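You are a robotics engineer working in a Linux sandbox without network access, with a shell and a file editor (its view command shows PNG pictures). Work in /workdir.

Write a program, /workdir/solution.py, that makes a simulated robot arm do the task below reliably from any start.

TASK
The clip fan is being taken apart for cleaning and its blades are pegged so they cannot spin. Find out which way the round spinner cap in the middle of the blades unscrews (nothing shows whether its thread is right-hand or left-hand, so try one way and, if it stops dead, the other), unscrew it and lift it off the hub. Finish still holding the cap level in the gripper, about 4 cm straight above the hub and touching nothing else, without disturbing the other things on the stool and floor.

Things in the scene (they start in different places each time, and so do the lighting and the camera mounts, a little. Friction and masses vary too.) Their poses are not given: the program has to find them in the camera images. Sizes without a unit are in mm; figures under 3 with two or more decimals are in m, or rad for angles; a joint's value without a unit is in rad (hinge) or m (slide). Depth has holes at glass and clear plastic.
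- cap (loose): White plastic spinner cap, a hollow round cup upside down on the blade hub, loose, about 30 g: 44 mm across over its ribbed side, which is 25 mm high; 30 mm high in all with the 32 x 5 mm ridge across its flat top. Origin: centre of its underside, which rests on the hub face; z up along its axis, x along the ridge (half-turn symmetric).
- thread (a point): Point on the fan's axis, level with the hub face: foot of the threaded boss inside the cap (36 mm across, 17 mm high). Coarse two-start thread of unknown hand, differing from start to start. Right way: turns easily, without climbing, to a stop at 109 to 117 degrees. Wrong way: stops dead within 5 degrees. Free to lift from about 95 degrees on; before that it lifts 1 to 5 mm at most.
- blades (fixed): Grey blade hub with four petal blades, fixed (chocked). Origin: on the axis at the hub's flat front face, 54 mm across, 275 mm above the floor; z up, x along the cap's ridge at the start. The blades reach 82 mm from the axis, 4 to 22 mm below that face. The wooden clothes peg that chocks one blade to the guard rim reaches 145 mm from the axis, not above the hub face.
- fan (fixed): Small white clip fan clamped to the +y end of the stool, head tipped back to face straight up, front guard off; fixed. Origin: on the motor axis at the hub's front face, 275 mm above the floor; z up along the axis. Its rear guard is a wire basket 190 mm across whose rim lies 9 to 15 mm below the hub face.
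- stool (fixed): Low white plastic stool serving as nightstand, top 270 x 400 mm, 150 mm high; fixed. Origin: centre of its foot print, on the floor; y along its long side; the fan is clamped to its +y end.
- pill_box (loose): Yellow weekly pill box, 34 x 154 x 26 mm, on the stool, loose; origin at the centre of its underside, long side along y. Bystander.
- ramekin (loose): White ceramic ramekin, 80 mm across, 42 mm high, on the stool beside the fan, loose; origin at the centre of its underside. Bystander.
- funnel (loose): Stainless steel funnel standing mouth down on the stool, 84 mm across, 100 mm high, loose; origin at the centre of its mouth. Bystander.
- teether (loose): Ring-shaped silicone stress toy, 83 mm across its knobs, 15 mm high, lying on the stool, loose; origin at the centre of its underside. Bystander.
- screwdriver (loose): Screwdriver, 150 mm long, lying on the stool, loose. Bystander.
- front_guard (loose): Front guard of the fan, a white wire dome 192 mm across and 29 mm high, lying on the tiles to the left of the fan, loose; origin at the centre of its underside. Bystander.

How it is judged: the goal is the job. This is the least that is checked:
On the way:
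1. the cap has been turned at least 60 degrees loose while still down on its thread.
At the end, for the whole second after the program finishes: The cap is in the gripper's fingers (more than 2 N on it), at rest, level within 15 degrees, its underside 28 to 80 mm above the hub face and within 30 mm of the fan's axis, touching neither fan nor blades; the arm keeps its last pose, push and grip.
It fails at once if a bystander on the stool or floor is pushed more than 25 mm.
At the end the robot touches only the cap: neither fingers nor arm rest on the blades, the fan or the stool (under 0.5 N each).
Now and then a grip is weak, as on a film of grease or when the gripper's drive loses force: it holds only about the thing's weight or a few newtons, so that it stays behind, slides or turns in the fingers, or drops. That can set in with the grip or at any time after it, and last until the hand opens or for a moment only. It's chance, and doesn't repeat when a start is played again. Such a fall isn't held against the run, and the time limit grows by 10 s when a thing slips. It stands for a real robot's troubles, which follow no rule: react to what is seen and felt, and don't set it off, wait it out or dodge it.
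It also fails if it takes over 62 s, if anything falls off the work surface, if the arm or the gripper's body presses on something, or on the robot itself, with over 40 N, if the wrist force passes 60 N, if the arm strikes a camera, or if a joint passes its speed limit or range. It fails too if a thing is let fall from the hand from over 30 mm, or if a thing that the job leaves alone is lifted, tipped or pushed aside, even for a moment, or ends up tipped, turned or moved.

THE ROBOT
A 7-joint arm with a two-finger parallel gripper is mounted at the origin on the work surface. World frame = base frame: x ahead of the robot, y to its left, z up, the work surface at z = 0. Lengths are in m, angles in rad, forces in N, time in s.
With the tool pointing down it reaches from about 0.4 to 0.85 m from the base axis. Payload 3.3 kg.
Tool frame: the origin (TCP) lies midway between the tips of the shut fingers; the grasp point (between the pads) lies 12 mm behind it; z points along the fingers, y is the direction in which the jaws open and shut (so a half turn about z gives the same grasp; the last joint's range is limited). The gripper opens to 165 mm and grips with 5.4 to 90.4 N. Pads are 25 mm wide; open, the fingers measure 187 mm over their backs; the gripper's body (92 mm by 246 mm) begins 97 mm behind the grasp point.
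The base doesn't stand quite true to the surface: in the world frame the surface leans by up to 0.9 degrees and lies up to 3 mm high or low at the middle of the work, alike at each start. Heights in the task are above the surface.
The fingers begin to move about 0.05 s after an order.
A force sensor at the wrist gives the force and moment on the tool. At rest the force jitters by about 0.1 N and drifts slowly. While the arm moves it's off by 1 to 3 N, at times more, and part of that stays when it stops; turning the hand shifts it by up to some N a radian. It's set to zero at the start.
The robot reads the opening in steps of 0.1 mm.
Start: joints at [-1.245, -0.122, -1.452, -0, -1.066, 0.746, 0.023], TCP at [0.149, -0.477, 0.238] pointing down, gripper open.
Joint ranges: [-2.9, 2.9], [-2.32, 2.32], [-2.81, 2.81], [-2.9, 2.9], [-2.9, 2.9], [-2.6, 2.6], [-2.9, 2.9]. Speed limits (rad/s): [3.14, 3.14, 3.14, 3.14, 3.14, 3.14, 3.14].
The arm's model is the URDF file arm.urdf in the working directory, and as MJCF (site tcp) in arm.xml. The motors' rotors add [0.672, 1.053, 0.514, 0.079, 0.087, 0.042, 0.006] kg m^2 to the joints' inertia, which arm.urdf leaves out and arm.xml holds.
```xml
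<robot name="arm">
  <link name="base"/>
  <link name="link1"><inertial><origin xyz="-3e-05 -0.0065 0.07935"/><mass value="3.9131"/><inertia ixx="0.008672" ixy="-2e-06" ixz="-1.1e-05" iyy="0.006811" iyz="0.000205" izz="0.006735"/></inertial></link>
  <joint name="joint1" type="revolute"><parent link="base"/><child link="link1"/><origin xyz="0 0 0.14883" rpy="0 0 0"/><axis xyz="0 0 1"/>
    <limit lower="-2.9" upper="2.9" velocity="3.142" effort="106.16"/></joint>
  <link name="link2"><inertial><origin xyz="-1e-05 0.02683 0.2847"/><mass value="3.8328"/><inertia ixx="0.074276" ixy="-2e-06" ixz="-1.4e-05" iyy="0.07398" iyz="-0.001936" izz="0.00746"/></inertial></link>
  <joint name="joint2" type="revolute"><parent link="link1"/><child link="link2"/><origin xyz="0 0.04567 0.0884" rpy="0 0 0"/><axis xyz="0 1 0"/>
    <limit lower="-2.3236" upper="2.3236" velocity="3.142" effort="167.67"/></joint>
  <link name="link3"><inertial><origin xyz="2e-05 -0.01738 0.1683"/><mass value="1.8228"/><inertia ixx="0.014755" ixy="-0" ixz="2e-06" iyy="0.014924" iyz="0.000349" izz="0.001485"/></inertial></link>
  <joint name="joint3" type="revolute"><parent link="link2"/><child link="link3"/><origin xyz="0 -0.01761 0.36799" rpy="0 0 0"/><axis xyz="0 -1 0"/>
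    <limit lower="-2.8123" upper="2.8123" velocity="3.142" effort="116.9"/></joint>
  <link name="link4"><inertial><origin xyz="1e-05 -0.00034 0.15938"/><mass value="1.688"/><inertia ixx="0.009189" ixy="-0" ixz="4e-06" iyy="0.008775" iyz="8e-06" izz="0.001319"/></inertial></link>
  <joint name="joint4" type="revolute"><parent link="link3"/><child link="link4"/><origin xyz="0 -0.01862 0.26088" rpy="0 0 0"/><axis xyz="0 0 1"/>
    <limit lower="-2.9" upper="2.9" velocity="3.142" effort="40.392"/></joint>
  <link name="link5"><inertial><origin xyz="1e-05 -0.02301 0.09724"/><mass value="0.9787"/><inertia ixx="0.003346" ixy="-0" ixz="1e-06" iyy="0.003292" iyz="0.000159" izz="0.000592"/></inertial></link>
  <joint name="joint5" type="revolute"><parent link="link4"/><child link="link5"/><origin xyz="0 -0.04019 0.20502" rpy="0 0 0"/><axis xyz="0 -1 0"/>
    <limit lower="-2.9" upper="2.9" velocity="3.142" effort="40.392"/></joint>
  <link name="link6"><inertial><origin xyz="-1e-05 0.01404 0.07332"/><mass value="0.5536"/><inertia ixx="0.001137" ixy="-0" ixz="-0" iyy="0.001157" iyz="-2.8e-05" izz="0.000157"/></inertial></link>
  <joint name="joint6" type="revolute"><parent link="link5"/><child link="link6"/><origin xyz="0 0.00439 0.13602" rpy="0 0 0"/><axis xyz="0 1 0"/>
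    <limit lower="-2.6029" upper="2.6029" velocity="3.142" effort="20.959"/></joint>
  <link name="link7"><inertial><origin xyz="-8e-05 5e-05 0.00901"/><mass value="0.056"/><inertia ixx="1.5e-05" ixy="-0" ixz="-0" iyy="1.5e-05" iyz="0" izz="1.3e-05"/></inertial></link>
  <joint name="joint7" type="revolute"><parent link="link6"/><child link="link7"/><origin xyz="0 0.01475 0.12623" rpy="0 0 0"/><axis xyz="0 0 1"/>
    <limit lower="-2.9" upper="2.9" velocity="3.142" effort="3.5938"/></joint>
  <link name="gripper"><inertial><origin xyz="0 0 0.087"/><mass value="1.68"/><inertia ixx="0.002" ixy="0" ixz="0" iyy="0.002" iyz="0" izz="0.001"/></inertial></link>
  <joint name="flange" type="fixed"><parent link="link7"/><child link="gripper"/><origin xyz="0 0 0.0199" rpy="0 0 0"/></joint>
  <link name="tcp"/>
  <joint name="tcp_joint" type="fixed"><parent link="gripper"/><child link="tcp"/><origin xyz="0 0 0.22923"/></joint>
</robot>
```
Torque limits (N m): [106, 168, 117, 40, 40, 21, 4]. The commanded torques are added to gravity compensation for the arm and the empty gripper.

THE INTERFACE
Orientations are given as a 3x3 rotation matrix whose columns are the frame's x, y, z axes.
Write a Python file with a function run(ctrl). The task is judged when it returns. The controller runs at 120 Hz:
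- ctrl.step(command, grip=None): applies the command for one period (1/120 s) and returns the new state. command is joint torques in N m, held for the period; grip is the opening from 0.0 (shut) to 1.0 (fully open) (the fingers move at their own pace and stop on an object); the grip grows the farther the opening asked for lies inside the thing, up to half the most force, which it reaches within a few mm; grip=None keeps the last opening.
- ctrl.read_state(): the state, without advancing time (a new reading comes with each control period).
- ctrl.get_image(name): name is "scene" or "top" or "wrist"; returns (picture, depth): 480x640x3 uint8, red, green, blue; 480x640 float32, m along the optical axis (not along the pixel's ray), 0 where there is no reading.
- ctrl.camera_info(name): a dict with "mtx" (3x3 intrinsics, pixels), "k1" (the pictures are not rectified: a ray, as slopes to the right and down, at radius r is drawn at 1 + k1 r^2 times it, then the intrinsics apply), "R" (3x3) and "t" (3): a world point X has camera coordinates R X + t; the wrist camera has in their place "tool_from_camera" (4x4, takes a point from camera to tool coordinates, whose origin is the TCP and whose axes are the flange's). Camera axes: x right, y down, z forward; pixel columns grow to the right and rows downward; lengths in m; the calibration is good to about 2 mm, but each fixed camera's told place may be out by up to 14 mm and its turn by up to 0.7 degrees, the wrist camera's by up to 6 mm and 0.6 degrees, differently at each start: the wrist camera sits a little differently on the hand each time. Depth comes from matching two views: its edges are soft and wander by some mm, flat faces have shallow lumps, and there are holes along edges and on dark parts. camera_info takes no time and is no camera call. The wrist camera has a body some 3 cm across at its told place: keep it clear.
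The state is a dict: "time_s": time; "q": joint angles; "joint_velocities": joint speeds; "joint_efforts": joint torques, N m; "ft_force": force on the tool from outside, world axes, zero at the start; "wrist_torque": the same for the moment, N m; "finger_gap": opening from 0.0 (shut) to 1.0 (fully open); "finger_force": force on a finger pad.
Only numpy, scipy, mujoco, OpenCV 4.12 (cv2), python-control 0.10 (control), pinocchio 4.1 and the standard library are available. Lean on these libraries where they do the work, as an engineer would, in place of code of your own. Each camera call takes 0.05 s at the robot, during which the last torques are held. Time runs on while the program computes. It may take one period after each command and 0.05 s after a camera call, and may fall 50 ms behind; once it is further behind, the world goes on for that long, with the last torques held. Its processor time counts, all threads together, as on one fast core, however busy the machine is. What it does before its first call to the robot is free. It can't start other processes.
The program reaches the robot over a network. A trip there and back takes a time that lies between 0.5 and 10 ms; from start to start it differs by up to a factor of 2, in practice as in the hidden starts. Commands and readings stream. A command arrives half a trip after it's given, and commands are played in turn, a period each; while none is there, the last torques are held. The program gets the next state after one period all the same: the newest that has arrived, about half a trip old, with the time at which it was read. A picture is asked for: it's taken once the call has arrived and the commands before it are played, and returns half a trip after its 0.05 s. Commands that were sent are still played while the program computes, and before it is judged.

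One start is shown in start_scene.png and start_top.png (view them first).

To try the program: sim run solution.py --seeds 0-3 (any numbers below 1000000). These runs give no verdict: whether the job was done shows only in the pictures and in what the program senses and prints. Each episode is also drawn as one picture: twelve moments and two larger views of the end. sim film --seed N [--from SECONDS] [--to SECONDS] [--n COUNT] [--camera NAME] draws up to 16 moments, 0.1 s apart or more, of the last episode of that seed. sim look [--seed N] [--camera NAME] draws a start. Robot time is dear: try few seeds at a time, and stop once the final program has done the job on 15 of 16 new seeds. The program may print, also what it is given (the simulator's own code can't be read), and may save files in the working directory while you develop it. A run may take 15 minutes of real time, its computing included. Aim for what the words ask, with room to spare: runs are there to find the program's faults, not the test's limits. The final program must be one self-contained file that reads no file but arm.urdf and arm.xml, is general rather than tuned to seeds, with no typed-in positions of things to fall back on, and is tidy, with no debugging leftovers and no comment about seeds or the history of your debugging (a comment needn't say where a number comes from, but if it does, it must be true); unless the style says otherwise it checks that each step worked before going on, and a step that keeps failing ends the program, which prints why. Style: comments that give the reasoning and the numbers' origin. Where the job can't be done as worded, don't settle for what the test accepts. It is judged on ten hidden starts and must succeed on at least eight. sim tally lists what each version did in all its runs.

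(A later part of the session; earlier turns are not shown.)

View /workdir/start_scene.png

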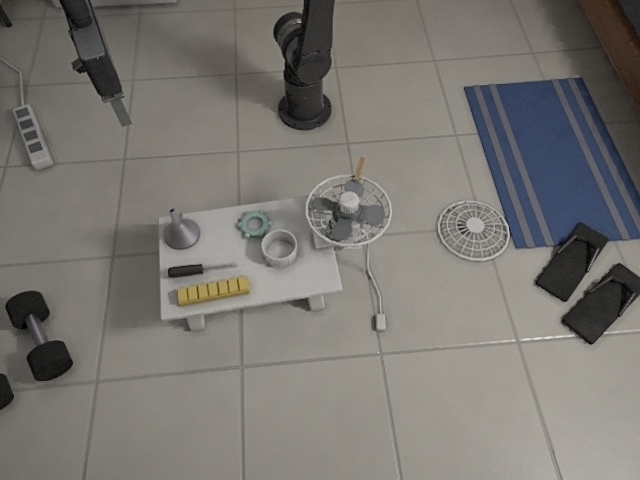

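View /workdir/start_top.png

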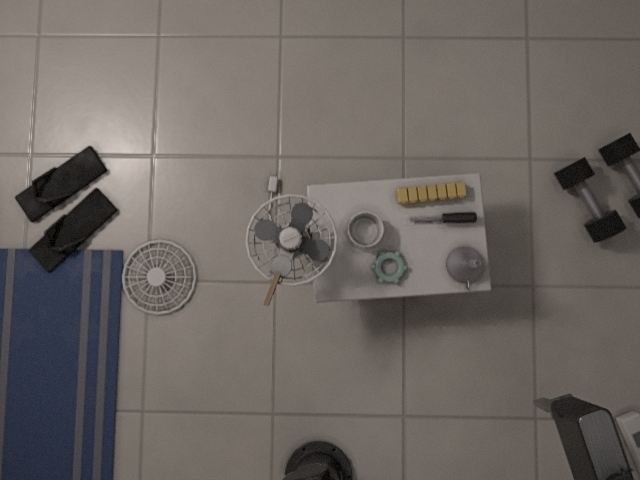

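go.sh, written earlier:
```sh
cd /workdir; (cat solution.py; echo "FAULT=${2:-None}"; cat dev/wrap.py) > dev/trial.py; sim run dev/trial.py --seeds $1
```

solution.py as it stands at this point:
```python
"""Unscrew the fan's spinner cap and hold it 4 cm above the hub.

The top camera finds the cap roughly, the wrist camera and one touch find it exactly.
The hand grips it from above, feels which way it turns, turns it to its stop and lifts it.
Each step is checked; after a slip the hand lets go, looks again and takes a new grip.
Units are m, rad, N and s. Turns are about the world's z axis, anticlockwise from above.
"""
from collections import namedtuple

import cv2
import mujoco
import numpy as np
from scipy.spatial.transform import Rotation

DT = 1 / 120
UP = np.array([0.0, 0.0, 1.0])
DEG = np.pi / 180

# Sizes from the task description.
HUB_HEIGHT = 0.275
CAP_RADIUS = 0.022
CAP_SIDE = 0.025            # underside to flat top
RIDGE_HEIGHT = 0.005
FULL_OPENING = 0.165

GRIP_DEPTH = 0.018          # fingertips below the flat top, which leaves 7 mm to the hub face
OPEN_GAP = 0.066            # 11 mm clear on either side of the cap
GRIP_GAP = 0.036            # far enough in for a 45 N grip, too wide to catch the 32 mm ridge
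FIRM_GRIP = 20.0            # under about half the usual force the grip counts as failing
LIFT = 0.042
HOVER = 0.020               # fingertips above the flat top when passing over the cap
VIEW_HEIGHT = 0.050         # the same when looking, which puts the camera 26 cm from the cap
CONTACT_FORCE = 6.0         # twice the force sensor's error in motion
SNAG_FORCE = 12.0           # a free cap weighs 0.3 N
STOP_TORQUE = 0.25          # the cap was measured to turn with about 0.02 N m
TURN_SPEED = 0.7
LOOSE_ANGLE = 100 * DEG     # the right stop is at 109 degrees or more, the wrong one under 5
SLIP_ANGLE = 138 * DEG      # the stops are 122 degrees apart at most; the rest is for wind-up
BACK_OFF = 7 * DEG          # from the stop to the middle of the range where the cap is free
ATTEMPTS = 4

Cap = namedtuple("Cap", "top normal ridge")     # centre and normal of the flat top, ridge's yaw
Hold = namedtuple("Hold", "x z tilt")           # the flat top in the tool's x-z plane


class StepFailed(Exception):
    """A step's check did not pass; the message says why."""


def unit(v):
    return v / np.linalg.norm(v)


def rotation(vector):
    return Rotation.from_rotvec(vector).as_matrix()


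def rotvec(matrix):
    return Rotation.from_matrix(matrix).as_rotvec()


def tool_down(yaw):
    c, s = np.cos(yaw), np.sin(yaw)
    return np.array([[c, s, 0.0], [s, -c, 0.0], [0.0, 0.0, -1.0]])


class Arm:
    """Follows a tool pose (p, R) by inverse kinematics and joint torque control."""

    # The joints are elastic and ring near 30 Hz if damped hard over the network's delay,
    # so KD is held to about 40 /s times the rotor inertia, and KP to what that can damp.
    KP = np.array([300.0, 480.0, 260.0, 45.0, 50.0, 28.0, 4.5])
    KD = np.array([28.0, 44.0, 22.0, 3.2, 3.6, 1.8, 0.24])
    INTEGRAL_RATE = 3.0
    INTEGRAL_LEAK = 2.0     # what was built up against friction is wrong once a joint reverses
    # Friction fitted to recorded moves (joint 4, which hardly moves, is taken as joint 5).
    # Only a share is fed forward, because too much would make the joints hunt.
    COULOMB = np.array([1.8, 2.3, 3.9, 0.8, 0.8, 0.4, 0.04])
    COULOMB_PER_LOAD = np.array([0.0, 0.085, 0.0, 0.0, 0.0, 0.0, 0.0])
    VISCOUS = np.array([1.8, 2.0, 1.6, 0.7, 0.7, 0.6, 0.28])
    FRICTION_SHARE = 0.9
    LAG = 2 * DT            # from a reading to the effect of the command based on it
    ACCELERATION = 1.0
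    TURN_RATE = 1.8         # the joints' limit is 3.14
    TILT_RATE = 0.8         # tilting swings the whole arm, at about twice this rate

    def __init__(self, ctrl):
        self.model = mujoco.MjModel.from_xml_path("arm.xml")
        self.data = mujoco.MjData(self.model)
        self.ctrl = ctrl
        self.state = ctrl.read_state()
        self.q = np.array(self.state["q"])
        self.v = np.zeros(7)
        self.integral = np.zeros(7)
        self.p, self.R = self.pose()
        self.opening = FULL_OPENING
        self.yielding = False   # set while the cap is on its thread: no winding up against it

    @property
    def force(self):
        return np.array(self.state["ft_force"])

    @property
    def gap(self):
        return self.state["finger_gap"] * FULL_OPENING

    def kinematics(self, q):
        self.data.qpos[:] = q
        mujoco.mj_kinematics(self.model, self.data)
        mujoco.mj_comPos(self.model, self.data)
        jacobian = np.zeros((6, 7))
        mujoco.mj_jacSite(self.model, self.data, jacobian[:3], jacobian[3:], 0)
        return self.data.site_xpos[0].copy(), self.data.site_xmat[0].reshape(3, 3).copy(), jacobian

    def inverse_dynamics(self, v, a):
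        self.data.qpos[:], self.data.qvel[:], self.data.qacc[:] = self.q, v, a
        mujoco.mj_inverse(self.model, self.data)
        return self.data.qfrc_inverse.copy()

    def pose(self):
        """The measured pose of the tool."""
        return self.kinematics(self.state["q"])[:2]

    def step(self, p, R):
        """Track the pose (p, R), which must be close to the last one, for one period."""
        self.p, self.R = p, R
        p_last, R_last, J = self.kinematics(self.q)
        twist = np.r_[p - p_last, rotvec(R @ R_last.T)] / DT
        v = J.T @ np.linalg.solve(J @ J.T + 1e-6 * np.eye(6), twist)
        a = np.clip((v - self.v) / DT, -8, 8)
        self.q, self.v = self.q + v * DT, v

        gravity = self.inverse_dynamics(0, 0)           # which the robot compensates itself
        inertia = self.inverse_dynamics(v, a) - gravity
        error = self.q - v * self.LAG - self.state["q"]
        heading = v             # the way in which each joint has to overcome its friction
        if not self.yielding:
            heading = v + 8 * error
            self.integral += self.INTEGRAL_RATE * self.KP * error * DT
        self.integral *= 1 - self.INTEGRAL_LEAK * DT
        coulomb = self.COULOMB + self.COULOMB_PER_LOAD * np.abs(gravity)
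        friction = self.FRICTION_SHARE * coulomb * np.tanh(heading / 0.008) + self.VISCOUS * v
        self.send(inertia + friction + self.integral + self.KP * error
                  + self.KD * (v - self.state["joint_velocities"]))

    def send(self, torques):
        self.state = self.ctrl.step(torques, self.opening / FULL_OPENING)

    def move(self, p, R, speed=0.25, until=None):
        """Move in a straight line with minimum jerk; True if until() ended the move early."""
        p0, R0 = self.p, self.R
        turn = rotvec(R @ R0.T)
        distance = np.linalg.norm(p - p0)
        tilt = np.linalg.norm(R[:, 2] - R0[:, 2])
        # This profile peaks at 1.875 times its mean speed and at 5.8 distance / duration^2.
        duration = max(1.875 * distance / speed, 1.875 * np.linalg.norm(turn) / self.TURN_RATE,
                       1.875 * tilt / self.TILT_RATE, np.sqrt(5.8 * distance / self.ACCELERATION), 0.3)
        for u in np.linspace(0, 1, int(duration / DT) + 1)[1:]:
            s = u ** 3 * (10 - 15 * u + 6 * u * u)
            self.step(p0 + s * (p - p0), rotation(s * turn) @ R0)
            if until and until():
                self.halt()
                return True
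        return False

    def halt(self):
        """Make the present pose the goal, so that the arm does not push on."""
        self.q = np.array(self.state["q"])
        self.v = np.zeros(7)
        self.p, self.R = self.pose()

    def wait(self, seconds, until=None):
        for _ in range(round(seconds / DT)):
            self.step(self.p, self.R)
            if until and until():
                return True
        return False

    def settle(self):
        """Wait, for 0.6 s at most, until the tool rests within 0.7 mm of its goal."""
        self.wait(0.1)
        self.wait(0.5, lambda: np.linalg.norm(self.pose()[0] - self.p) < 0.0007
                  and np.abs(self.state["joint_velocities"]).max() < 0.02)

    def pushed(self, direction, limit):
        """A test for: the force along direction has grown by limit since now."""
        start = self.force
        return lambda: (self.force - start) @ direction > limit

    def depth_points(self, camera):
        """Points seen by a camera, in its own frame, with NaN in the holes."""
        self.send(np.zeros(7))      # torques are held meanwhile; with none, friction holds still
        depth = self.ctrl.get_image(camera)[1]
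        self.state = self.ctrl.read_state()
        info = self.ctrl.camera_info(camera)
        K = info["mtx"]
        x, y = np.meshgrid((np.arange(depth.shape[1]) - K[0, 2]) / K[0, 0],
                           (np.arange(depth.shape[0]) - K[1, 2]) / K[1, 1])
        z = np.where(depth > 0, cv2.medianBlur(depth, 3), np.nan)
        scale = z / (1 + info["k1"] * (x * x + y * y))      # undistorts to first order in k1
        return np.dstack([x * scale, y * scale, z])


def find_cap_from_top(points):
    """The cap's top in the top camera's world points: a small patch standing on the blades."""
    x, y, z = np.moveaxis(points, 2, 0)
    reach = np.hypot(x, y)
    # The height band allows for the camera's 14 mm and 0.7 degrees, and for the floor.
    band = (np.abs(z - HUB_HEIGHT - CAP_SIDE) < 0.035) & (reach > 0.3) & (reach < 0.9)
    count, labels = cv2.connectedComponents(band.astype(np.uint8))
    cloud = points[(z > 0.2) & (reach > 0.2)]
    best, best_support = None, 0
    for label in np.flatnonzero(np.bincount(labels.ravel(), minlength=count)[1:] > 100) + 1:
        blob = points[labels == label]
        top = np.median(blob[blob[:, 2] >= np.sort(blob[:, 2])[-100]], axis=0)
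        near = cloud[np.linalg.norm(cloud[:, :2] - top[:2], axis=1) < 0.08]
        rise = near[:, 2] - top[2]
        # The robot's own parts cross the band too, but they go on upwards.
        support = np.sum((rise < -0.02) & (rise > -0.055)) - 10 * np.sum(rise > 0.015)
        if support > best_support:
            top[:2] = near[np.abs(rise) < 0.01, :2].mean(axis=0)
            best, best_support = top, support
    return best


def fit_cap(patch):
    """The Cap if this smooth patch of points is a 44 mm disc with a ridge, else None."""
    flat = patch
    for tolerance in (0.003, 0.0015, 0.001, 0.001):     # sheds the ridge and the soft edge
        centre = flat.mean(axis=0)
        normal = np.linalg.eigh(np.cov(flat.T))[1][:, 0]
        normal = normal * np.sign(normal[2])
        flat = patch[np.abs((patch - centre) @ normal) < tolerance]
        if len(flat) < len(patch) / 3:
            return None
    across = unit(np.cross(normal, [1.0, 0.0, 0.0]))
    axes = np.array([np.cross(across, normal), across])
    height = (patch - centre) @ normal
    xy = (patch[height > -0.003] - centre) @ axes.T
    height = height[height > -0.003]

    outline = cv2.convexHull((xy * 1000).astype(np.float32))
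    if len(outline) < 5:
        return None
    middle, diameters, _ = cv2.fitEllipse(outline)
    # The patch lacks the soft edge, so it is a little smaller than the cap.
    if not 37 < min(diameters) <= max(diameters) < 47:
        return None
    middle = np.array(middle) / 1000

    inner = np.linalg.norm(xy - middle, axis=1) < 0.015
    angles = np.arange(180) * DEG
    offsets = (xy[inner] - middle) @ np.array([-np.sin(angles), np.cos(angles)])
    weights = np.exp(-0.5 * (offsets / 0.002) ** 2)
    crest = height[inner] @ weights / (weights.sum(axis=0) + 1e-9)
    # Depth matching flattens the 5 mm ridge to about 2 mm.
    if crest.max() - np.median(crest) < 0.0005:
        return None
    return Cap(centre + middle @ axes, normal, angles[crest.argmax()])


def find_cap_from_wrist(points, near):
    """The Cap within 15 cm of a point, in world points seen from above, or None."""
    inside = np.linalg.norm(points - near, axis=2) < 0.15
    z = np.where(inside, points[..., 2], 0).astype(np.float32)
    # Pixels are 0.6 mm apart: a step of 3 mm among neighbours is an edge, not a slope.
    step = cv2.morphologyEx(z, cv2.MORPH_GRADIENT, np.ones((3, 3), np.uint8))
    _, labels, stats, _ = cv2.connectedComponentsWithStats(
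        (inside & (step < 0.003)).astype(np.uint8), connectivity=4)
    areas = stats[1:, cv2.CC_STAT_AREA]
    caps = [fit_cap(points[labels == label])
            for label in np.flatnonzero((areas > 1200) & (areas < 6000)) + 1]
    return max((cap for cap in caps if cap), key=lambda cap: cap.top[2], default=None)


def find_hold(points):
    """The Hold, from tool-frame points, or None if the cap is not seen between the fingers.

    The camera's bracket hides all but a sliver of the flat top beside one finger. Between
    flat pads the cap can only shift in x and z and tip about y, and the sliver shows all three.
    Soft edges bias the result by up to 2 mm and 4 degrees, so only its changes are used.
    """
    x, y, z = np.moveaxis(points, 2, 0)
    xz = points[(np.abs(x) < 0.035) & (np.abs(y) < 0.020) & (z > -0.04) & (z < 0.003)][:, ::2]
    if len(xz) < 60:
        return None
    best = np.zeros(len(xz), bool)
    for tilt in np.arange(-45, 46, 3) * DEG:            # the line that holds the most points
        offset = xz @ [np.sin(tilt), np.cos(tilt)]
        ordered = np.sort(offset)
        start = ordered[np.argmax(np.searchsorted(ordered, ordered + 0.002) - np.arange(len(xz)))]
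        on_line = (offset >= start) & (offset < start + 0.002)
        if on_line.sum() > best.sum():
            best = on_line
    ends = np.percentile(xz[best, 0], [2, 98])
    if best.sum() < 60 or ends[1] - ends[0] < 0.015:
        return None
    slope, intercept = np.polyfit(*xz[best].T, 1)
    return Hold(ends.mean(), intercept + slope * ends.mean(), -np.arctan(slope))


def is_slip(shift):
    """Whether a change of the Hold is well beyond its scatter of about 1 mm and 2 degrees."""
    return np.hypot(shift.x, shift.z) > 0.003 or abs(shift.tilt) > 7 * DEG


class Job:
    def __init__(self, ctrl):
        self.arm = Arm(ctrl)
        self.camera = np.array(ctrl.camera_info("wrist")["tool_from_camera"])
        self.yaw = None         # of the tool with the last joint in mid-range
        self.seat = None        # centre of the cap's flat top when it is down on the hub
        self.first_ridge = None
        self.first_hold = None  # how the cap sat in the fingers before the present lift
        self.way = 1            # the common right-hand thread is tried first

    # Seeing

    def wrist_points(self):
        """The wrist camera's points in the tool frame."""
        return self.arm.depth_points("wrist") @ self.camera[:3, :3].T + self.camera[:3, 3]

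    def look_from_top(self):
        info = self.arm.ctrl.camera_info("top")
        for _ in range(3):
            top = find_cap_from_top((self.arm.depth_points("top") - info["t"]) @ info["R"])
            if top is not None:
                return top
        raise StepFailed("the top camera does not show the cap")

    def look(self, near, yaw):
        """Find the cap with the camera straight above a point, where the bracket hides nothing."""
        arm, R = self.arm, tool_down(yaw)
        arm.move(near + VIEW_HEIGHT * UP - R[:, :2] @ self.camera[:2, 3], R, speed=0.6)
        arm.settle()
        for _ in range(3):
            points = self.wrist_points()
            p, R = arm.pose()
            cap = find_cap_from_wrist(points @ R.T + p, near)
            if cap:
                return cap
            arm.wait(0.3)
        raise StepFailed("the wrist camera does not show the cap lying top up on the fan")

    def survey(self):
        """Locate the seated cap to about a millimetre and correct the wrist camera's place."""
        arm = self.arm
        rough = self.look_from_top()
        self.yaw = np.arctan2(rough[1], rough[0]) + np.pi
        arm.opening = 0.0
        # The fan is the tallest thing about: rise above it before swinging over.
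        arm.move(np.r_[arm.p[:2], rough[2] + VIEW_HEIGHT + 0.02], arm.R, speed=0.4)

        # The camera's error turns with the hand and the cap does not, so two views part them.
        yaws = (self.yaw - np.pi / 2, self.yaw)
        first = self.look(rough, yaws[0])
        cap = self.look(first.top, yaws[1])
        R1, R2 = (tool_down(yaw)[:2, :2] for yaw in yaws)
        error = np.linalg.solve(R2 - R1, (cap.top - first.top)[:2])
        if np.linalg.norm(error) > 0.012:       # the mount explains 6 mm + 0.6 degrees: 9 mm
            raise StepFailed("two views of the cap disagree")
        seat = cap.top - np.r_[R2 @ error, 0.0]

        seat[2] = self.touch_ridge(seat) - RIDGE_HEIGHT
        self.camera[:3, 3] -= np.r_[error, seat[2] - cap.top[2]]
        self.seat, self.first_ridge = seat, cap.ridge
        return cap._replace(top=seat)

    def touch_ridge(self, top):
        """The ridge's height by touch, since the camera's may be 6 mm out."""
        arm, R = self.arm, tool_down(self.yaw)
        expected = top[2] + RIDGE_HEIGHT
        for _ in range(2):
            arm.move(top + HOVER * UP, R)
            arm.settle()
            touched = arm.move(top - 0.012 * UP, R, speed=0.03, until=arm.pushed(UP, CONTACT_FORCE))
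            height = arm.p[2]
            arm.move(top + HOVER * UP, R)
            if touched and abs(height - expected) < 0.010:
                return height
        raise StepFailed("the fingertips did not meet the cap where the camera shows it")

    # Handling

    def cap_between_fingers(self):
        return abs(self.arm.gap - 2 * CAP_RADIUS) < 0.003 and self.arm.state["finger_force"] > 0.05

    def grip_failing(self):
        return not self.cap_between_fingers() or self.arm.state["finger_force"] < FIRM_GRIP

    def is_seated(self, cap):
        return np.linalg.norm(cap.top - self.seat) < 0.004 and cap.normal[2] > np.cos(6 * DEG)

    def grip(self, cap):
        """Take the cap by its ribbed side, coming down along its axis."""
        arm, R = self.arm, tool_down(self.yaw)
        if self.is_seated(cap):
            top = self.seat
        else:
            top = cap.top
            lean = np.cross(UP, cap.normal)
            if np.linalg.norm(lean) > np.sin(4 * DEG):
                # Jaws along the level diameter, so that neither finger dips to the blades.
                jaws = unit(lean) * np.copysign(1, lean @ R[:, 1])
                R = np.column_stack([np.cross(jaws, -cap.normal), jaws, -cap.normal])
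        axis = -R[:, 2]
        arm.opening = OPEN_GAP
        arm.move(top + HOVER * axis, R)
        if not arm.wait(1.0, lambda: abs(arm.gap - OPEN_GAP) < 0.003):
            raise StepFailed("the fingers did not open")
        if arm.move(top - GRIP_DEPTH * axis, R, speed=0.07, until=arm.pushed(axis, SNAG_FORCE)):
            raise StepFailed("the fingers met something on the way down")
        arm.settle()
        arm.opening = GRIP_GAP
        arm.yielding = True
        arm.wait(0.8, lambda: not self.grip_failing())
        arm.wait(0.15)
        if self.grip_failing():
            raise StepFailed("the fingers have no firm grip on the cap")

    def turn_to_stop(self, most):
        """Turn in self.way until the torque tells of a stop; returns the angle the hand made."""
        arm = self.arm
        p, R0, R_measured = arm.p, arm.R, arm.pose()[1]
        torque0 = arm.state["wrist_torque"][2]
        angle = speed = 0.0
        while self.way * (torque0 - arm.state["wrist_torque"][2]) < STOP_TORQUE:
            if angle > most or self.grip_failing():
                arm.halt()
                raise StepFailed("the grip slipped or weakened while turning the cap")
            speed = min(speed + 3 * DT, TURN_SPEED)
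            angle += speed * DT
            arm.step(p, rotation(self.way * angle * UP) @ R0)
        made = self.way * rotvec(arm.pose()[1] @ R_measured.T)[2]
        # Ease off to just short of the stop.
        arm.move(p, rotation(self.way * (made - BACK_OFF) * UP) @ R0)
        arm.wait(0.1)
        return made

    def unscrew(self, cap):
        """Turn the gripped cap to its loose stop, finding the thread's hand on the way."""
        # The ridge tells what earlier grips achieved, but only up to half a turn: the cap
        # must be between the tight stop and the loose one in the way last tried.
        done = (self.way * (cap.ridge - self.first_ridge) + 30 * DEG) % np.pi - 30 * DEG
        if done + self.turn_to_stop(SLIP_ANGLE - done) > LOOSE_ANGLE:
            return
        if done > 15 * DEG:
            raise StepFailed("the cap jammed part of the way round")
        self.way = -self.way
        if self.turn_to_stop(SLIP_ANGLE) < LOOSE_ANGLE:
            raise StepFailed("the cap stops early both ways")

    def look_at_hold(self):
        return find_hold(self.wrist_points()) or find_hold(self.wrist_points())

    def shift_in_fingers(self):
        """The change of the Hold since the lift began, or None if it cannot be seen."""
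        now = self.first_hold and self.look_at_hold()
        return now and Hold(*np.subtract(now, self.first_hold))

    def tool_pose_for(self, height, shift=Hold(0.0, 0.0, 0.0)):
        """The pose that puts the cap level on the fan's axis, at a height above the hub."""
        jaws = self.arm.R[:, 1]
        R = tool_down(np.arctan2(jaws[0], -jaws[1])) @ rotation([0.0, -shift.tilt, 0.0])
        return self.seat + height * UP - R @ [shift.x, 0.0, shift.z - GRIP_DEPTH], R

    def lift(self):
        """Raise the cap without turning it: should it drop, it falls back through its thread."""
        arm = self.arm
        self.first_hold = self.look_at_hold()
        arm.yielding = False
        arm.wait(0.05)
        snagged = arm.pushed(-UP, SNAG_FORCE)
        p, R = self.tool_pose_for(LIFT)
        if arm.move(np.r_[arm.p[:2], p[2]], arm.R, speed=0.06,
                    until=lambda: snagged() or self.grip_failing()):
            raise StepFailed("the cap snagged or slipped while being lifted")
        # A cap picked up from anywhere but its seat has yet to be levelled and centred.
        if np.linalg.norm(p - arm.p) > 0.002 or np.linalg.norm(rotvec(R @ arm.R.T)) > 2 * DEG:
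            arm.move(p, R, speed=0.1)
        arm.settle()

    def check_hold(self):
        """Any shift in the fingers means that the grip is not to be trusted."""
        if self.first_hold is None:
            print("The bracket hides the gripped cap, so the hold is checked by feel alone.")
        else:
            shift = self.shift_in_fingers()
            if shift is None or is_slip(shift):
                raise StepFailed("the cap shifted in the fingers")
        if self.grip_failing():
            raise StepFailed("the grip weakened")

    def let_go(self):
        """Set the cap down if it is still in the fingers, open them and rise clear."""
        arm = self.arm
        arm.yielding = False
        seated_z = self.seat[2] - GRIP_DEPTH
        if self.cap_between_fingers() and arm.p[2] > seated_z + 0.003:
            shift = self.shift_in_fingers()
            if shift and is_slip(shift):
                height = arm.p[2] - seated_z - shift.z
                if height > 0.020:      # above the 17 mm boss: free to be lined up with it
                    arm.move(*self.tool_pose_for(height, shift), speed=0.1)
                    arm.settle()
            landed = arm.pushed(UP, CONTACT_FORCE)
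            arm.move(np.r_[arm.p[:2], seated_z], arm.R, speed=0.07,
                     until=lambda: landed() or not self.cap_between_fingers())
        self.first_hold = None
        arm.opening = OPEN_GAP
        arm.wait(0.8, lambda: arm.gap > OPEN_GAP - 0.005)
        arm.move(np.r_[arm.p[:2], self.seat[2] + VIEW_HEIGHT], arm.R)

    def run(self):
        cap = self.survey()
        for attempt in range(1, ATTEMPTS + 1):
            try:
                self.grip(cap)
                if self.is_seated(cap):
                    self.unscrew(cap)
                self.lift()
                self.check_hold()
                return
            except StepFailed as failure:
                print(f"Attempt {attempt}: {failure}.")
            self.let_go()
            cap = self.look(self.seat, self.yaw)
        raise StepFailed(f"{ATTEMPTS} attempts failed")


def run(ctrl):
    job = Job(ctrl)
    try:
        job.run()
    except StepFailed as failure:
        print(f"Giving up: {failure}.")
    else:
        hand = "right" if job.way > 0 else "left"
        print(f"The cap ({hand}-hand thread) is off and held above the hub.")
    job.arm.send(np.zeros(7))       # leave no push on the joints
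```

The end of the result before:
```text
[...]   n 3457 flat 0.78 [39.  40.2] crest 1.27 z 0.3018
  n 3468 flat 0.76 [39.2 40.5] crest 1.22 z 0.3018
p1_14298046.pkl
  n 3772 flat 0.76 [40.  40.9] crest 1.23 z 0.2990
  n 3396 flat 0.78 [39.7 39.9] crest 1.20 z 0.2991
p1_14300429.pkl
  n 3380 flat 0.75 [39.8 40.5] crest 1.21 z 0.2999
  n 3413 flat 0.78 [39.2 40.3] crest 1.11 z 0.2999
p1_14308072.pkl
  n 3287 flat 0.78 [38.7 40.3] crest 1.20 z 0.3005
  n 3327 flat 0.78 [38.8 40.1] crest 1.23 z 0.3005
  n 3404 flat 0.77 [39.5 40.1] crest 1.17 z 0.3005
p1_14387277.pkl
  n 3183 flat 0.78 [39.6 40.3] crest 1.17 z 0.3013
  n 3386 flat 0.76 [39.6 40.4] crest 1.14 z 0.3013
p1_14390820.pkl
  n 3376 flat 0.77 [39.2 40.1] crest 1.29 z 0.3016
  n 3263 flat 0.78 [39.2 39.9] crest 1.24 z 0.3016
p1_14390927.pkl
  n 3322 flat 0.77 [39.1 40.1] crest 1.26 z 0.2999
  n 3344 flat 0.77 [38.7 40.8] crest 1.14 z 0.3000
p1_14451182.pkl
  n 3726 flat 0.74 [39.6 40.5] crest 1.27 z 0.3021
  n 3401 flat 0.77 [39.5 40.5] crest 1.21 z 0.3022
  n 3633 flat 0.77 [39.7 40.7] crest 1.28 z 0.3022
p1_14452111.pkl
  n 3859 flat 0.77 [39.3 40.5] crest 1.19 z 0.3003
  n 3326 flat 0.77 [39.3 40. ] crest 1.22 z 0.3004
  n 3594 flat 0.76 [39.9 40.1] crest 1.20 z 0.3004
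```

```bash
cd /workdir; python - <<'E'
s=open('solution.py').read()
def rep(a,b):
    global s
    assert s.count(a)==1,a
    s=s.replace(a,b)
rep('''def is_slip(shift):
    """Whether a change of the Hold is well beyond its scatter of about 1 mm and 2 degrees."""
    return np.hypot(shift.x, shift.z) > 0.003 or abs(shift.tilt) > 7 * DEG
''','''def is_askew(shift):
    """Whether the cap has moved sideways or tipped; the readings scatter by 1 mm and 2.5 degrees."""
    return abs(shift.x) > 0.003 or abs(shift.tilt) > 7 * DEG


def has_slid(shift):
    """Whether the cap has slid along the fingers; this reading scatters by only 0.2 mm."""
    return abs(shift.z) > 0.001
''')
rep("shift is None or is_slip(shift)","shift is None or has_slid(shift) or is_askew(shift)")
rep("shift and is_slip(shift)","shift and is_askew(shift)")
rep("""    # The patch lacks the soft edge, so it is a little smaller than the cap.
    if not 37 < min(diameters) <= max(diameters) < 47:""","""    # Without its soft edge the cap measures about 40 mm, and the bare boss would be 8 mm less.
    if not 35 < min(diameters) <= max(diameters) < 46:""")
open('solution.py','w').write(s)
E
F='grep -v -e look_from_top -e touch_ridge -e drawn -e survey'
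bash dev/go.sh 19-20 "('h',0.025,0.002,0.07,1)" | $F; sed -n '/^class Job/,$p' solution.py
```

```text
seed 19: ran (25.72 s, 0.06 s of it while the program computed)
  peaks (forces smoothed over 0.04 s; joint_speed as a share of its limit): {'wrist_N': 6.81, 'joint_speed': 0.64}
  printed:
    3.99 look [[0.5911, 0.0768, 0.303], [0.0077, 0.0178, 0.9998], 2.5482]
    5.81 look [[0.5875, 0.0778, 0.303], [0.0073, 0.0093, 0.9999], 2.5656]
    10.10 grip None
    13.59 turn_to_stop (1, np.float64(118.5))
    13.67 look_at_hold [-0.0007, -0.0174, 0.0104]
    FAULT at 14.45 0.02508128085954862
    15.70 look_at_hold [-0.0007, -0.006, 0.0059]
    Attempt 1: the cap shifted in the fingers.
    15.77 look_at_hold [-0.0013, -0.0057, 0.0479]
    17.22 let_go None
    19.90 look [[0.5884, 0.0754, 0.2997], [0.0065, 0.0105, 0.9999], 1.3439]
    22.08 grip None
    22.79 turn_to_stop (1, np.float64(6.9))
    22.87 look_at_hold [-0.0013, -0.0171, 0.0447]
    24.41 look_at_hold [-0.001, -0.017, 0.0583]
    The cap (right-hand thread) is off and held above the hub.
    end: rel [ 0.6 -0.2 42.2] cam [-1.  -2.4  3.3] ff 45.2
    dev/p1_14537494.pkl
seed 20: ran (23.95 s)
  peaks (forces smoothed over 0.04 s; joint_speed as a share of its limit): {'wrist_N': 5.26, 'joint_speed': 0.64}
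  printed:
    3.60 look [[0.5356, -0.052, 0.3058], [-0.0038, -0.0054, 1.0], 1.7279]
    5.42 look [[0.5348, -0.0524, 0.3057], [0.0131, 0.0079, 0.9999], 1.7104]
    9.62 grip None
    10.32 turn_to_stop (1, np.float64(6.8))
    13.83 turn_to_stop (-1, np.float64(118.4))
    13.91 look_at_hold [-0.0007, -0.0185, 0.0018]
    FAULT at 14.6917 0.025201249327866864
    Attempt 1: the cap snagged or slipped while being lifted.
    15.52 let_go None
    17.73 look [[0.536, -0.0527, 0.3013], [0.0192, 0.0065, 0.9998], 2.8449]
    19.91 grip None
    20.54 turn_to_stop (-1, np.float64(3.6))
    20.61 look_at_hold [-0.0016, -0.0182, 0.0057]
    22.63 look_at_hold [-0.0013, -0.0183, 0.0072]
    The cap (left-hand thread) is off and held above the hub.
    end: rel [ 0.6 -0.5 42.2] cam [-0.6 -0.2  4.4] ff 45.2
    dev/p1_14534137.pkl
2 run
class Job:
    def __init__(self, ctrl):
        self.arm = Arm(ctrl)
        self.camera = np.array(ctrl.camera_info("wrist")["tool_from_camera"])
        self.yaw = None         # of the tool with the last joint in mid-range
        self.seat = None        # centre of the cap's flat top when it is down on the hub
        self.first_ridge = None
        self.first_hold = None  # how the cap sat in the fingers before the present lift
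        self.way = 1            # the common right-hand thread is tried first

    # Seeing

    def wrist_points(self):
        """The wrist camera's points in the tool frame."""
        return self.arm.depth_points("wrist") @ self.camera[:3, :3].T + self.camera[:3, 3]

    def look_from_top(self):
        info = self.arm.ctrl.camera_info("top")
        for _ in range(3):
            top = find_cap_from_top((self.arm.depth_points("top") - info["t"]) @ info["R"])
            if top is not None:
                return top
        raise StepFailed("the top camera does not show the cap")

    def look(self, near, yaw):
        """Find the cap with the camera straight above a point, where the bracket hides nothing."""
        arm, R = self.arm, tool_down(yaw)
        arm.move(near + VIEW_HEIGHT * UP - R[:, :2] @ self.camera[:2, 3], R, speed=0.6)
        arm.settle()
        for _ in range(3):
            points = self.wrist_points()
            p, R = arm.pose()
            cap = find_cap_from_wrist(points @ R.T + p, near)
            if cap:
                return cap
            arm.wait(0.3)
        raise StepFailed("the wrist camera does not show the cap lying top up on the fan")

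    def survey(self):
        """Locate the seated cap to about a millimetre and correct the wrist camera's place."""
        arm = self.arm
        rough = self.look_from_top()
        self.yaw = np.arctan2(rough[1], rough[0]) + np.pi
        arm.opening = 0.0
        # The fan is the tallest thing about: rise above it before swinging over.
        arm.move(np.r_[arm.p[:2], rough[2] + VIEW_HEIGHT + 0.02], arm.R, speed=0.4)

        # The camera's error turns with the hand and the cap does not, so two views part them.
        yaws = (self.yaw - np.pi / 2, self.yaw)
        first = self.look(rough, yaws[0])
        cap = self.look(first.top, yaws[1])
        R1, R2 = (tool_down(yaw)[:2, :2] for yaw in yaws)
        error = np.linalg.solve(R2 - R1, (cap.top - first.top)[:2])
        if np.linalg.norm(error) > 0.012:       # the mount explains 6 mm + 0.6 degrees: 9 mm
            raise StepFailed("two views of the cap disagree")
        seat = cap.top - np.r_[R2 @ error, 0.0]

        seat[2] = self.touch_ridge(seat) - RIDGE_HEIGHT
        self.camera[:3, 3] -= np.r_[error, seat[2] - cap.top[2]]
        self.seat, self.first_ridge = seat, cap.ridge
        return cap._replace(top=seat)

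    def touch_ridge(self, top):
        """The ridge's height by touch, since the camera's may be 6 mm out."""
        arm, R = self.arm, tool_down(self.yaw)
        expected = top[2] + RIDGE_HEIGHT
        for _ in range(2):
            arm.move(top + HOVER * UP, R)
            arm.settle()
            touched = arm.move(top - 0.012 * UP, R, speed=0.03, until=arm.pushed(UP, CONTACT_FORCE))
            height = arm.p[2]
            arm.move(top + HOVER * UP, R)
            if touched and abs(height - expected) < 0.010:
                return height
        raise StepFailed("the fingertips did not meet the cap where the camera shows it")

    # Handling

    def cap_between_fingers(self):
        return abs(self.arm.gap - 2 * CAP_RADIUS) < 0.003 and self.arm.state["finger_force"] > 0.05

    def grip_failing(self):
        return not self.cap_between_fingers() or self.arm.state["finger_force"] < FIRM_GRIP

    def is_seated(self, cap):
        return np.linalg.norm(cap.top - self.seat) < 0.004 and cap.normal[2] > np.cos(6 * DEG)

    def grip(self, cap):
        """Take the cap by its ribbed side, coming down along its axis."""
        arm, R = self.arm, tool_down(self.yaw)
        if self.is_seated(cap):
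            top = self.seat
        else:
            top = cap.top
            lean = np.cross(UP, cap.normal)
            if np.linalg.norm(lean) > np.sin(4 * DEG):
                # Jaws along the level diameter, so that neither finger dips to the blades.
                jaws = unit(lean) * np.copysign(1, lean @ R[:, 1])
                R = np.column_stack([np.cross(jaws, -cap.normal), jaws, -cap.normal])
        axis = -R[:, 2]
        arm.opening = OPEN_GAP
        arm.move(top + HOVER * axis, R)
        if not arm.wait(1.0, lambda: abs(arm.gap - OPEN_GAP) < 0.003):
            raise StepFailed("the fingers did not open")
        if arm.move(top - GRIP_DEPTH * axis, R, speed=0.07, until=arm.pushed(axis, SNAG_FORCE)):
            raise StepFailed("the fingers met something on the way down")
        arm.settle()
        arm.opening = GRIP_GAP
        arm.yielding = True
        arm.wait(0.8, lambda: not self.grip_failing())
        arm.wait(0.15)
        if self.grip_failing():
            raise StepFailed("the fingers have no firm grip on the cap")

    def turn_to_stop(self, most):
        """Turn in self.way until the torque tells of a stop; returns the angle the hand made."""
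        arm = self.arm
        p, R0, R_measured = arm.p, arm.R, arm.pose()[1]
        torque0 = arm.state["wrist_torque"][2]
        angle = speed = 0.0
        while self.way * (torque0 - arm.state["wrist_torque"][2]) < STOP_TORQUE:
            if angle > most or self.grip_failing():
                arm.halt()
                raise StepFailed("the grip slipped or weakened while turning the cap")
            speed = min(speed + 3 * DT, TURN_SPEED)
            angle += speed * DT
            arm.step(p, rotation(self.way * angle * UP) @ R0)
        made = self.way * rotvec(arm.pose()[1] @ R_measured.T)[2]
        # Ease off to just short of the stop.
        arm.move(p, rotation(self.way * (made - BACK_OFF) * UP) @ R0)
        arm.wait(0.1)
        return made

    def unscrew(self, cap):
        """Turn the gripped cap to its loose stop, finding the thread's hand on the way."""
        # The ridge tells what earlier grips achieved, but only up to half a turn: the cap
        # must be between the tight stop and the loose one in the way last tried.
        done = (self.way * (cap.ridge - self.first_ridge) + 30 * DEG) % np.pi - 30 * DEG
        if done + self.turn_to_stop(SLIP_ANGLE - done) > LOOSE_ANGLE:
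            return
        if done > 15 * DEG:
            raise StepFailed("the cap jammed part of the way round")
        self.way = -self.way
        if self.turn_to_stop(SLIP_ANGLE) < LOOSE_ANGLE:
            raise StepFailed("the cap stops early both ways")

    def look_at_hold(self):
        return find_hold(self.wrist_points()) or find_hold(self.wrist_points())

    def shift_in_fingers(self):
        """The change of the Hold since the lift began, or None if it cannot be seen."""
        now = self.first_hold and self.look_at_hold()
        return now and Hold(*np.subtract(now, self.first_hold))

    def tool_pose_for(self, height, shift=Hold(0.0, 0.0, 0.0)):
        """The pose that puts the cap level on the fan's axis, at a height above the hub."""
        jaws = self.arm.R[:, 1]
        R = tool_down(np.arctan2(jaws[0], -jaws[1])) @ rotation([0.0, -shift.tilt, 0.0])
        return self.seat + height * UP - R @ [shift.x, 0.0, shift.z - GRIP_DEPTH], R

    def lift(self):
        """Raise the cap without turning it: should it drop, it falls back through its thread."""
        arm = self.arm
        self.first_hold = self.look_at_hold()
        arm.yielding = False
        arm.wait(0.05)
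        snagged = arm.pushed(-UP, SNAG_FORCE)
        p, R = self.tool_pose_for(LIFT)
        if arm.move(np.r_[arm.p[:2], p[2]], arm.R, speed=0.06,
                    until=lambda: snagged() or self.grip_failing()):
            raise StepFailed("the cap snagged or slipped while being lifted")
        # A cap picked up from anywhere but its seat has yet to be levelled and centred.
        if np.linalg.norm(p - arm.p) > 0.002 or np.linalg.norm(rotvec(R @ arm.R.T)) > 2 * DEG:
            arm.move(p, R, speed=0.1)
        arm.settle()

    def check_hold(self):
        """Any shift in the fingers means that the grip is not to be trusted."""
        if self.first_hold is None:
            print("The bracket hides the gripped cap, so the hold is checked by feel alone.")
        else:
            shift = self.shift_in_fingers()
            if shift is None or has_slid(shift) or is_askew(shift):
                raise StepFailed("the cap shifted in the fingers")
        if self.grip_failing():
            raise StepFailed("the grip weakened")

    def let_go(self):
        """Set the cap down if it is still in the fingers, open them and rise clear."""
        arm = self.arm
        arm.yielding = False
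        seated_z = self.seat[2] - GRIP_DEPTH
        if self.cap_between_fingers() and arm.p[2] > seated_z + 0.003:
            shift = self.shift_in_fingers()
            if shift and is_askew(shift):
                height = arm.p[2] - seated_z - shift.z
                if height > 0.020:      # above the 17 mm boss: free to be lined up with it
                    arm.move(*self.tool_pose_for(height, shift), speed=0.1)
                    arm.settle()
            landed = arm.pushed(UP, CONTACT_FORCE)
            arm.move(np.r_[arm.p[:2], seated_z], arm.R, speed=0.07,
                     until=lambda: landed() or not self.cap_between_fingers())
        self.first_hold = None
        arm.opening = OPEN_GAP
        arm.wait(0.8, lambda: arm.gap > OPEN_GAP - 0.005)
        arm.move(np.r_[arm.p[:2], self.seat[2] + VIEW_HEIGHT], arm.R)

    def run(self):
        cap = self.survey()
        for attempt in range(1, ATTEMPTS + 1):
            try:
                self.grip(cap)
                if self.is_seated(cap):
                    self.unscrew(cap)
                self.lift()
                self.check_hold()
                return
            except StepFailed as failure:
                print(f"Attempt {attempt}: {failure}.")
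            self.let_go()
            cap = self.look(self.seat, self.yaw)
        raise StepFailed(f"{ATTEMPTS} attempts failed")


def run(ctrl):
    job = Job(ctrl)
    try:
        job.run()
    except StepFailed as failure:
        print(f"Giving up: {failure}.")
    else:
        hand = "right" if job.way > 0 else "left"
        print(f"The cap ({hand}-hand thread) is off and held above the hub.")
    job.arm.send(np.zeros(7))       # leave no push on the joints
```

```bash
cd /workdir; python - <<'E'
s=open('solution.py').read()
def rep(a,b):
    global s
    assert s.count(a)==1,a
    s=s.replace(a,b)
rep("since the camera's may be 6 mm out","since the camera's was seen to be up to 7 mm out")
rep("abs(height - expected) < 0.010","abs(height - expected) < 0.012")
rep("ATTEMPTS = 4","ATTEMPTS = 5                # of about 9 s each, after a 9 s survey: within the 62 s allowed")
rep("        self.yaw = np.arctan2(rough[1], rough[0]) + np.pi\n","        self.yaw = np.arctan2(rough[1], rough[0]) + np.pi      # leaves room to turn either way\n")
rep("        arm.opening = 0.0\n","        arm.opening = 0.0       # shut, for the touch\n")
open('solution.py','w').write(s)
E
F='grep -v -e look_from_top -e touch_ridge -e drawn -e survey'
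bash dev/go.sh 16 "('t',0.2,0.0012,2.8,1)" | $F
```

```text
seed 16: ran (26.61 s)
  peaks (forces smoothed over 0.04 s; joint_speed as a share of its limit): {'wrist_N': 10.85, 'joint_speed': 0.63}
  printed:
    3.65 look [[0.5901, -0.0586, 0.3069], [0.0007, -0.0048, 1.0], 1.1519]
    5.47 look [[0.5856, -0.0609, 0.3068], [0.0158, 0.0138, 0.9998], 1.1345]
    9.83 grip None
    FAULT at 9.8833 -0.00013137436314060794
    13.24 turn_to_stop (1, np.float64(115.2))
    13.32 look_at_hold [-0.0021, -0.0184, 0.0466]
    Attempt 1: the cap snagged or slipped while being lifted.
    14.65 let_go None
    17.28 look [[0.5882, -0.0618, 0.3013], [0.019, 0.0089, 0.9998], 1.1868]
    19.48 grip None
    20.19 turn_to_stop (1, np.float64(7.1))
    23.69 turn_to_stop (-1, np.float64(118.2))
    23.76 look_at_hold [-0.0001, -0.018, 0.0123]
    25.29 look_at_hold [-0.0007, -0.0177, 0.0493]
    The cap (left-hand thread) is off and held above the hub.
    end: rel [ 0.6 -0.3 42.1] cam [-3.5 -0.7  5.5] ff 45.2
    dev/p1_14615042.pkl
1 run
```

```bash
cd /workdir; sim run solution.py --seeds 100-107; sim run solution.py --seeds 108-115
```

```text
seed 100: ran (16.32 s)
  peaks (forces smoothed over 0.04 s; joint_speed as a share of its limit): {'wrist_N': 5.63, 'joint_speed': 0.61}
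  printed:
    The cap (right-hand thread) is off and held above the hub.
seed 101: ran (16.67 s)
  peaks (forces smoothed over 0.04 s; joint_speed as a share of its limit): {'wrist_N': 6.44, 'joint_speed': 0.64}
  printed:
    The cap (right-hand thread) is off and held above the hub.
seed 102: ran (16.44 s)
  peaks (forces smoothed over 0.04 s; joint_speed as a share of its limit): {'wrist_N': 6.92, 'joint_speed': 0.65}
  printed:
    The cap (right-hand thread) is off and held above the hub.
seed 103: ran (17.1 s)
  peaks (forces smoothed over 0.04 s; joint_speed as a share of its limit): {'wrist_N': 6.22, 'joint_speed': 0.65}
  printed:
    The cap (left-hand thread) is off and held above the hub.
seed 104: ran (18.12 s, 0.06 s of it while the program computed)
  peaks (forces smoothed over 0.04 s; joint_speed as a share of its limit): {'wrist_N': 4.43, 'joint_speed': 0.64}
  printed:
    The cap (left-hand thread) is off and held above the hub.
seed 105: ran (18.13 s, 0.05 s of it while the program computed)
  peaks (forces smoothed over 0.04 s; joint_speed as a share of its limit): {'wrist_N': 4.5, 'joint_speed': 0.65}
  printed:
    The cap (left-hand thread) is off and held above the hub.
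seed 106: ran (16.84 s)
  peaks (forces smoothed over 0.04 s; joint_speed as a share of its limit): {'wrist_N': 5.41, 'joint_speed': 0.62}
  printed:
    The cap (left-hand thread) is off and held above the hub.
seed 107: ran (16.35 s)
  peaks (forces smoothed over 0.04 s; joint_speed as a share of its limit): {'wrist_N': 6.79, 'joint_speed': 0.63}
  printed:
    The cap (right-hand thread) is off and held above the hub.
seed 100 drawn, picture: /workdir/pics/film_35_100.png
seed 101 drawn, picture: /workdir/pics/film_35_101.png
seed 102 drawn, picture: /workdir/pics/film_35_102.png
seed 103 drawn, picture: /workdir/pics/film_35_103.png
seed 104 drawn, picture: /workdir/pics/film_35_104.png
seed 105 drawn, picture: /workdir/pics/film_35_105.png
seed 106 drawn, picture: /workdir/pics/film_35_106.png
seed 107 drawn, picture: /workdir/pics/film_35_107.png
8 run
seed 108: ran (17.33 s)
  peaks (forces smoothed over 0.04 s; joint_speed as a share of its limit): {'wrist_N': 5.1, 'joint_speed': 0.63}
  printed:
    The cap (left-hand thread) is off and held above the hub.
seed 109: ran (17.92 s)
  peaks (forces smoothed over 0.04 s; joint_speed as a share of its limit): {'wrist_N': 4.89, 'joint_speed': 0.63}
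  printed:
    The cap (left-hand thread) is off and held above the hub.
seed 110: ran (16.22 s)
  peaks (forces smoothed over 0.04 s; joint_speed as a share of its limit): {'wrist_N': 6.59, 'joint_speed': 0.64}
  printed:
    The cap (right-hand thread) is off and held above the hub.
seed 111: ran (16.58 s)
  peaks (forces smoothed over 0.04 s; joint_speed as a share of its limit): {'wrist_N': 4.56, 'joint_speed': 0.63}
  printed:
    The cap (left-hand thread) is off and held above the hub.
seed 112: ran (17.62 s)
  peaks (forces smoothed over 0.04 s; joint_speed as a share of its limit): {'wrist_N': 4.4, 'joint_speed': 0.65}
  printed:
    The cap (left-hand thread) is off and held above the hub.
seed 113: ran (17.14 s)
  peaks (forces smoothed over 0.04 s; joint_speed as a share of its limit): {'wrist_N': 6.61, 'joint_speed': 0.65}
  printed:
    The cap (left-hand thread) is off and held above the hub.
seed 114: ran (17.32 s)
  peaks (forces smoothed over 0.04 s; joint_speed as a share of its limit): {'wrist_N': 5.65, 'joint_speed': 0.62}
  printed:
    The cap (left-hand thread) is off and held above the hub.
seed 115: ran (16.26 s)
  peaks (forces smoothed over 0.04 s; joint_speed as a share of its limit): {'wrist_N': 7.4, 'joint_speed': 0.65}
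  printed:
    The cap (right-hand thread) is off and held above the hub.
seed 108 drawn, picture: /workdir/pics/film_43_108.png
seed 109 drawn, picture: /workdir/pics/film_43_109.png
seed 110 drawn, picture: /workdir/pics/film_43_110.png
seed 111 drawn, picture: /workdir/pics/film_43_111.png
seed 112 drawn, picture: /workdir/pics/film_43_112.png
seed 113 drawn, picture: /workdir/pics/film_43_113.png
seed 114 drawn, picture: /workdir/pics/film_43_114.png
seed 115 drawn, picture: /workdir/pics/film_43_115.png
8 run
```

```bash
cd /workdir; python - <<'E'
import cv2,glob,numpy as np
T=[]
for s in range(100,116):
    im=cv2.imread(glob.glob(f'pics/film_*_{s}.png')[0])
    a=im[675+150:675+400,190:440];b=cv2.resize(im[450+30:450+155,900+75:900+200],(250,250),interpolation=cv2.INTER_CUBIC)
    t=cv2.convertScaleAbs(np.hstack([a,b]),alpha=1.4);cv2.putText(t,str(s),(5,20),0,.7,(0,255,255),2);T.append(t)
cv2.imwrite('dev/v.png',np.vstack([np.hstack(T[i:i+4]) for i in range(0,16,4)]))
E
sim tally; python -m pyflakes solution.py 2>/dev/null
```

View /workdir/dev/v.png

```text
versions 1-1: 3 runs
version 2, dev/probe1.py: 1 runs, on seeds 0; peak wrist force 1 N, highest fall 0 mm, largest shift of a thing to be left alone 0 mm
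version 3, dev/probe1.py: 1 runs, on seeds 0; peak wrist force 60 N, highest fall 0 mm, largest shift of a thing to be left alone 0 mm
version 4, dev/probe1.py: 1 runs, on seeds 0; peak wrist force 3 N, highest fall 0 mm, largest shift of a thing to be left alone 0 mm
version 5, dev/trial.py: 3 runs, on seeds 1-3; peak wrist force 6 N, highest fall 0 mm, largest shift of a thing to be left alone 0 mm
version 6, dev/trial.py: 3 runs, on seeds 4-6; peak wrist force 6 N, highest fall 19 mm, largest shift of a thing to be left alone 0 mm
version 7, dev/trial.py: 4 runs, on seeds 7-10; peak wrist force 7 N, highest fall 29 mm, largest shift of a thing to be left alone 0 mm
version 8, dev/trial.py: 3 runs, on seeds 11-13; peak wrist force 5 N, highest fall 0 mm, largest shift of a thing to be left alone 0 mm
version 9, dev/trial.py: 3 runs, on seeds 14-16; peak wrist force 7 N, highest fall 0 mm, largest shift of a thing to be left alone 0 mm
version 10, dev/trial.py: 2 runs, on seeds 17-18; peak wrist force 6 N, highest fall 0 mm, largest shift of a thing to be left alone 0 mm
version 11, dev/trial.py: 2 runs, on seeds 19-20; peak wrist force 7 N, highest fall 3 mm, largest shift of a thing to be left alone 0 mm
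version 12, dev/trial.py: 1 runs, on seeds 16; peak wrist force 11 N, highest fall 0 mm, largest shift of a thing to be left alone 0 mm
version 13, solution.py as it stands: 16 runs, on seeds 100-115; peak wrist force 7 N, highest fall 0 mm, largest shift of a thing to be left alone 0 mm
```

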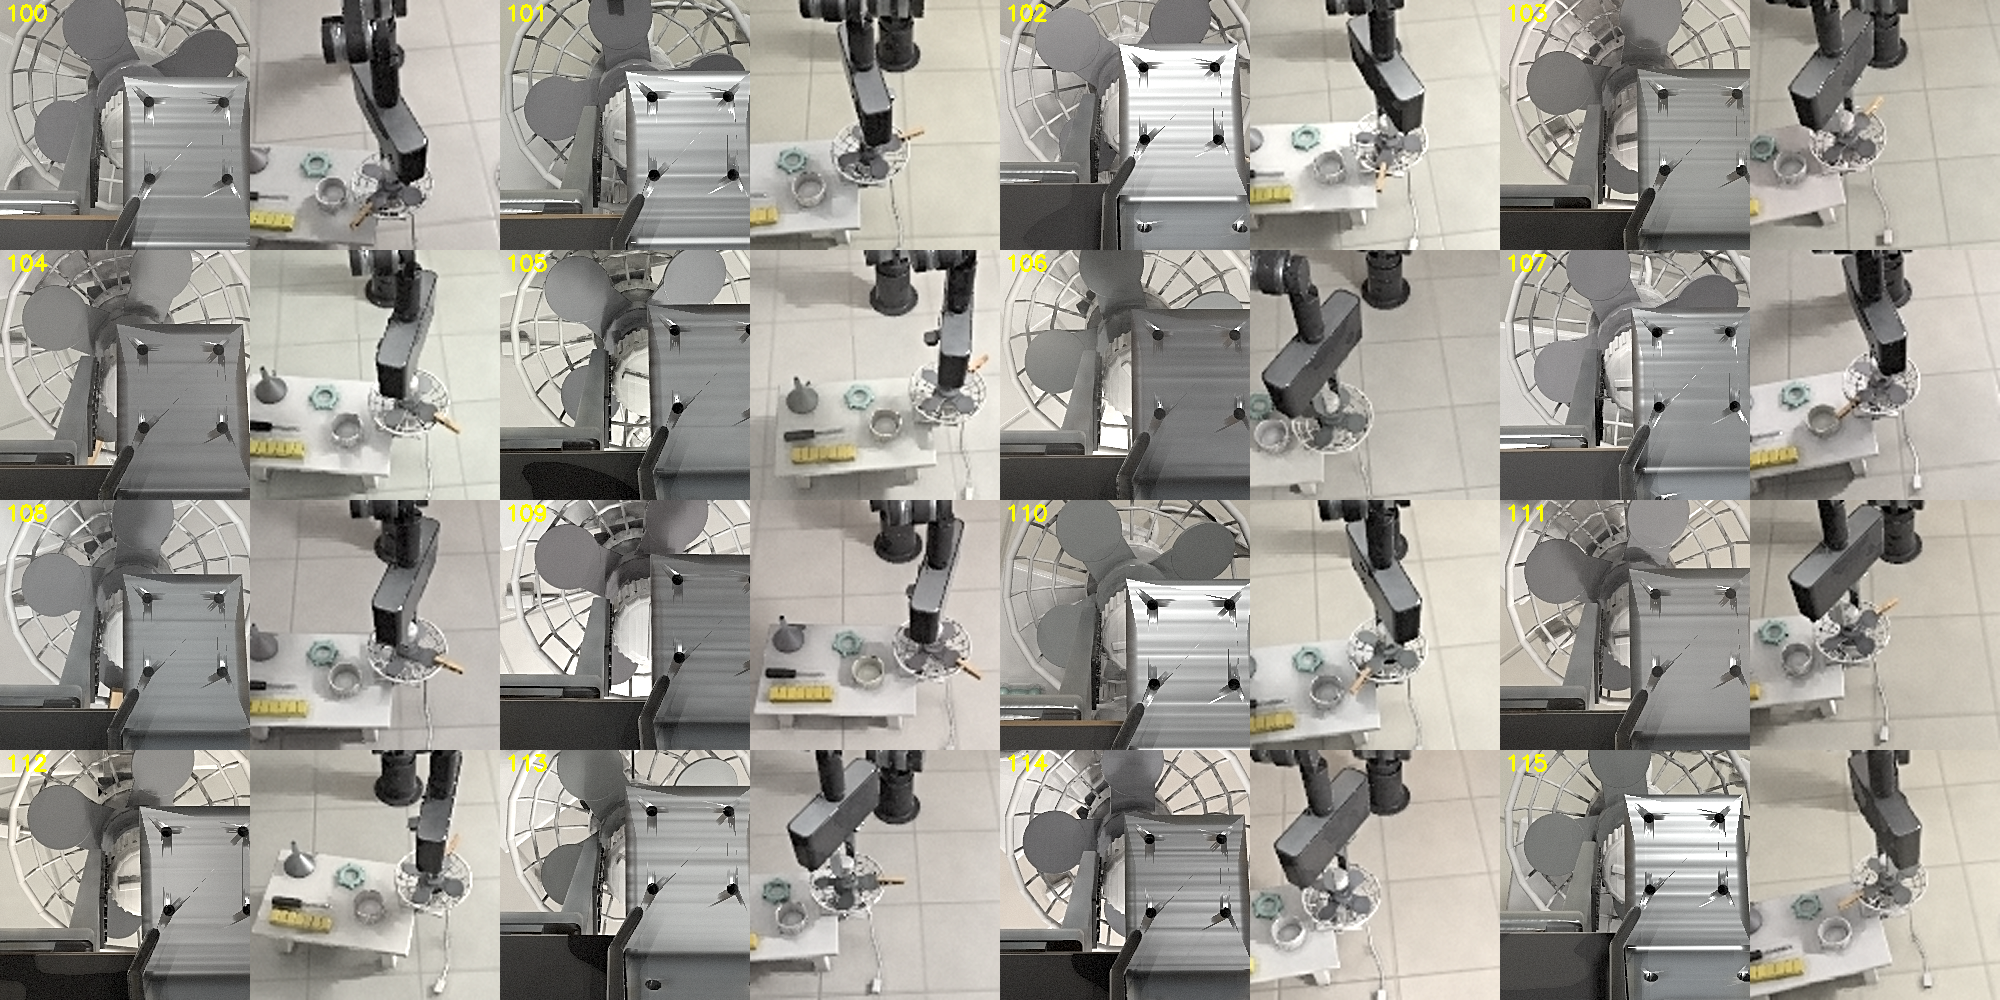

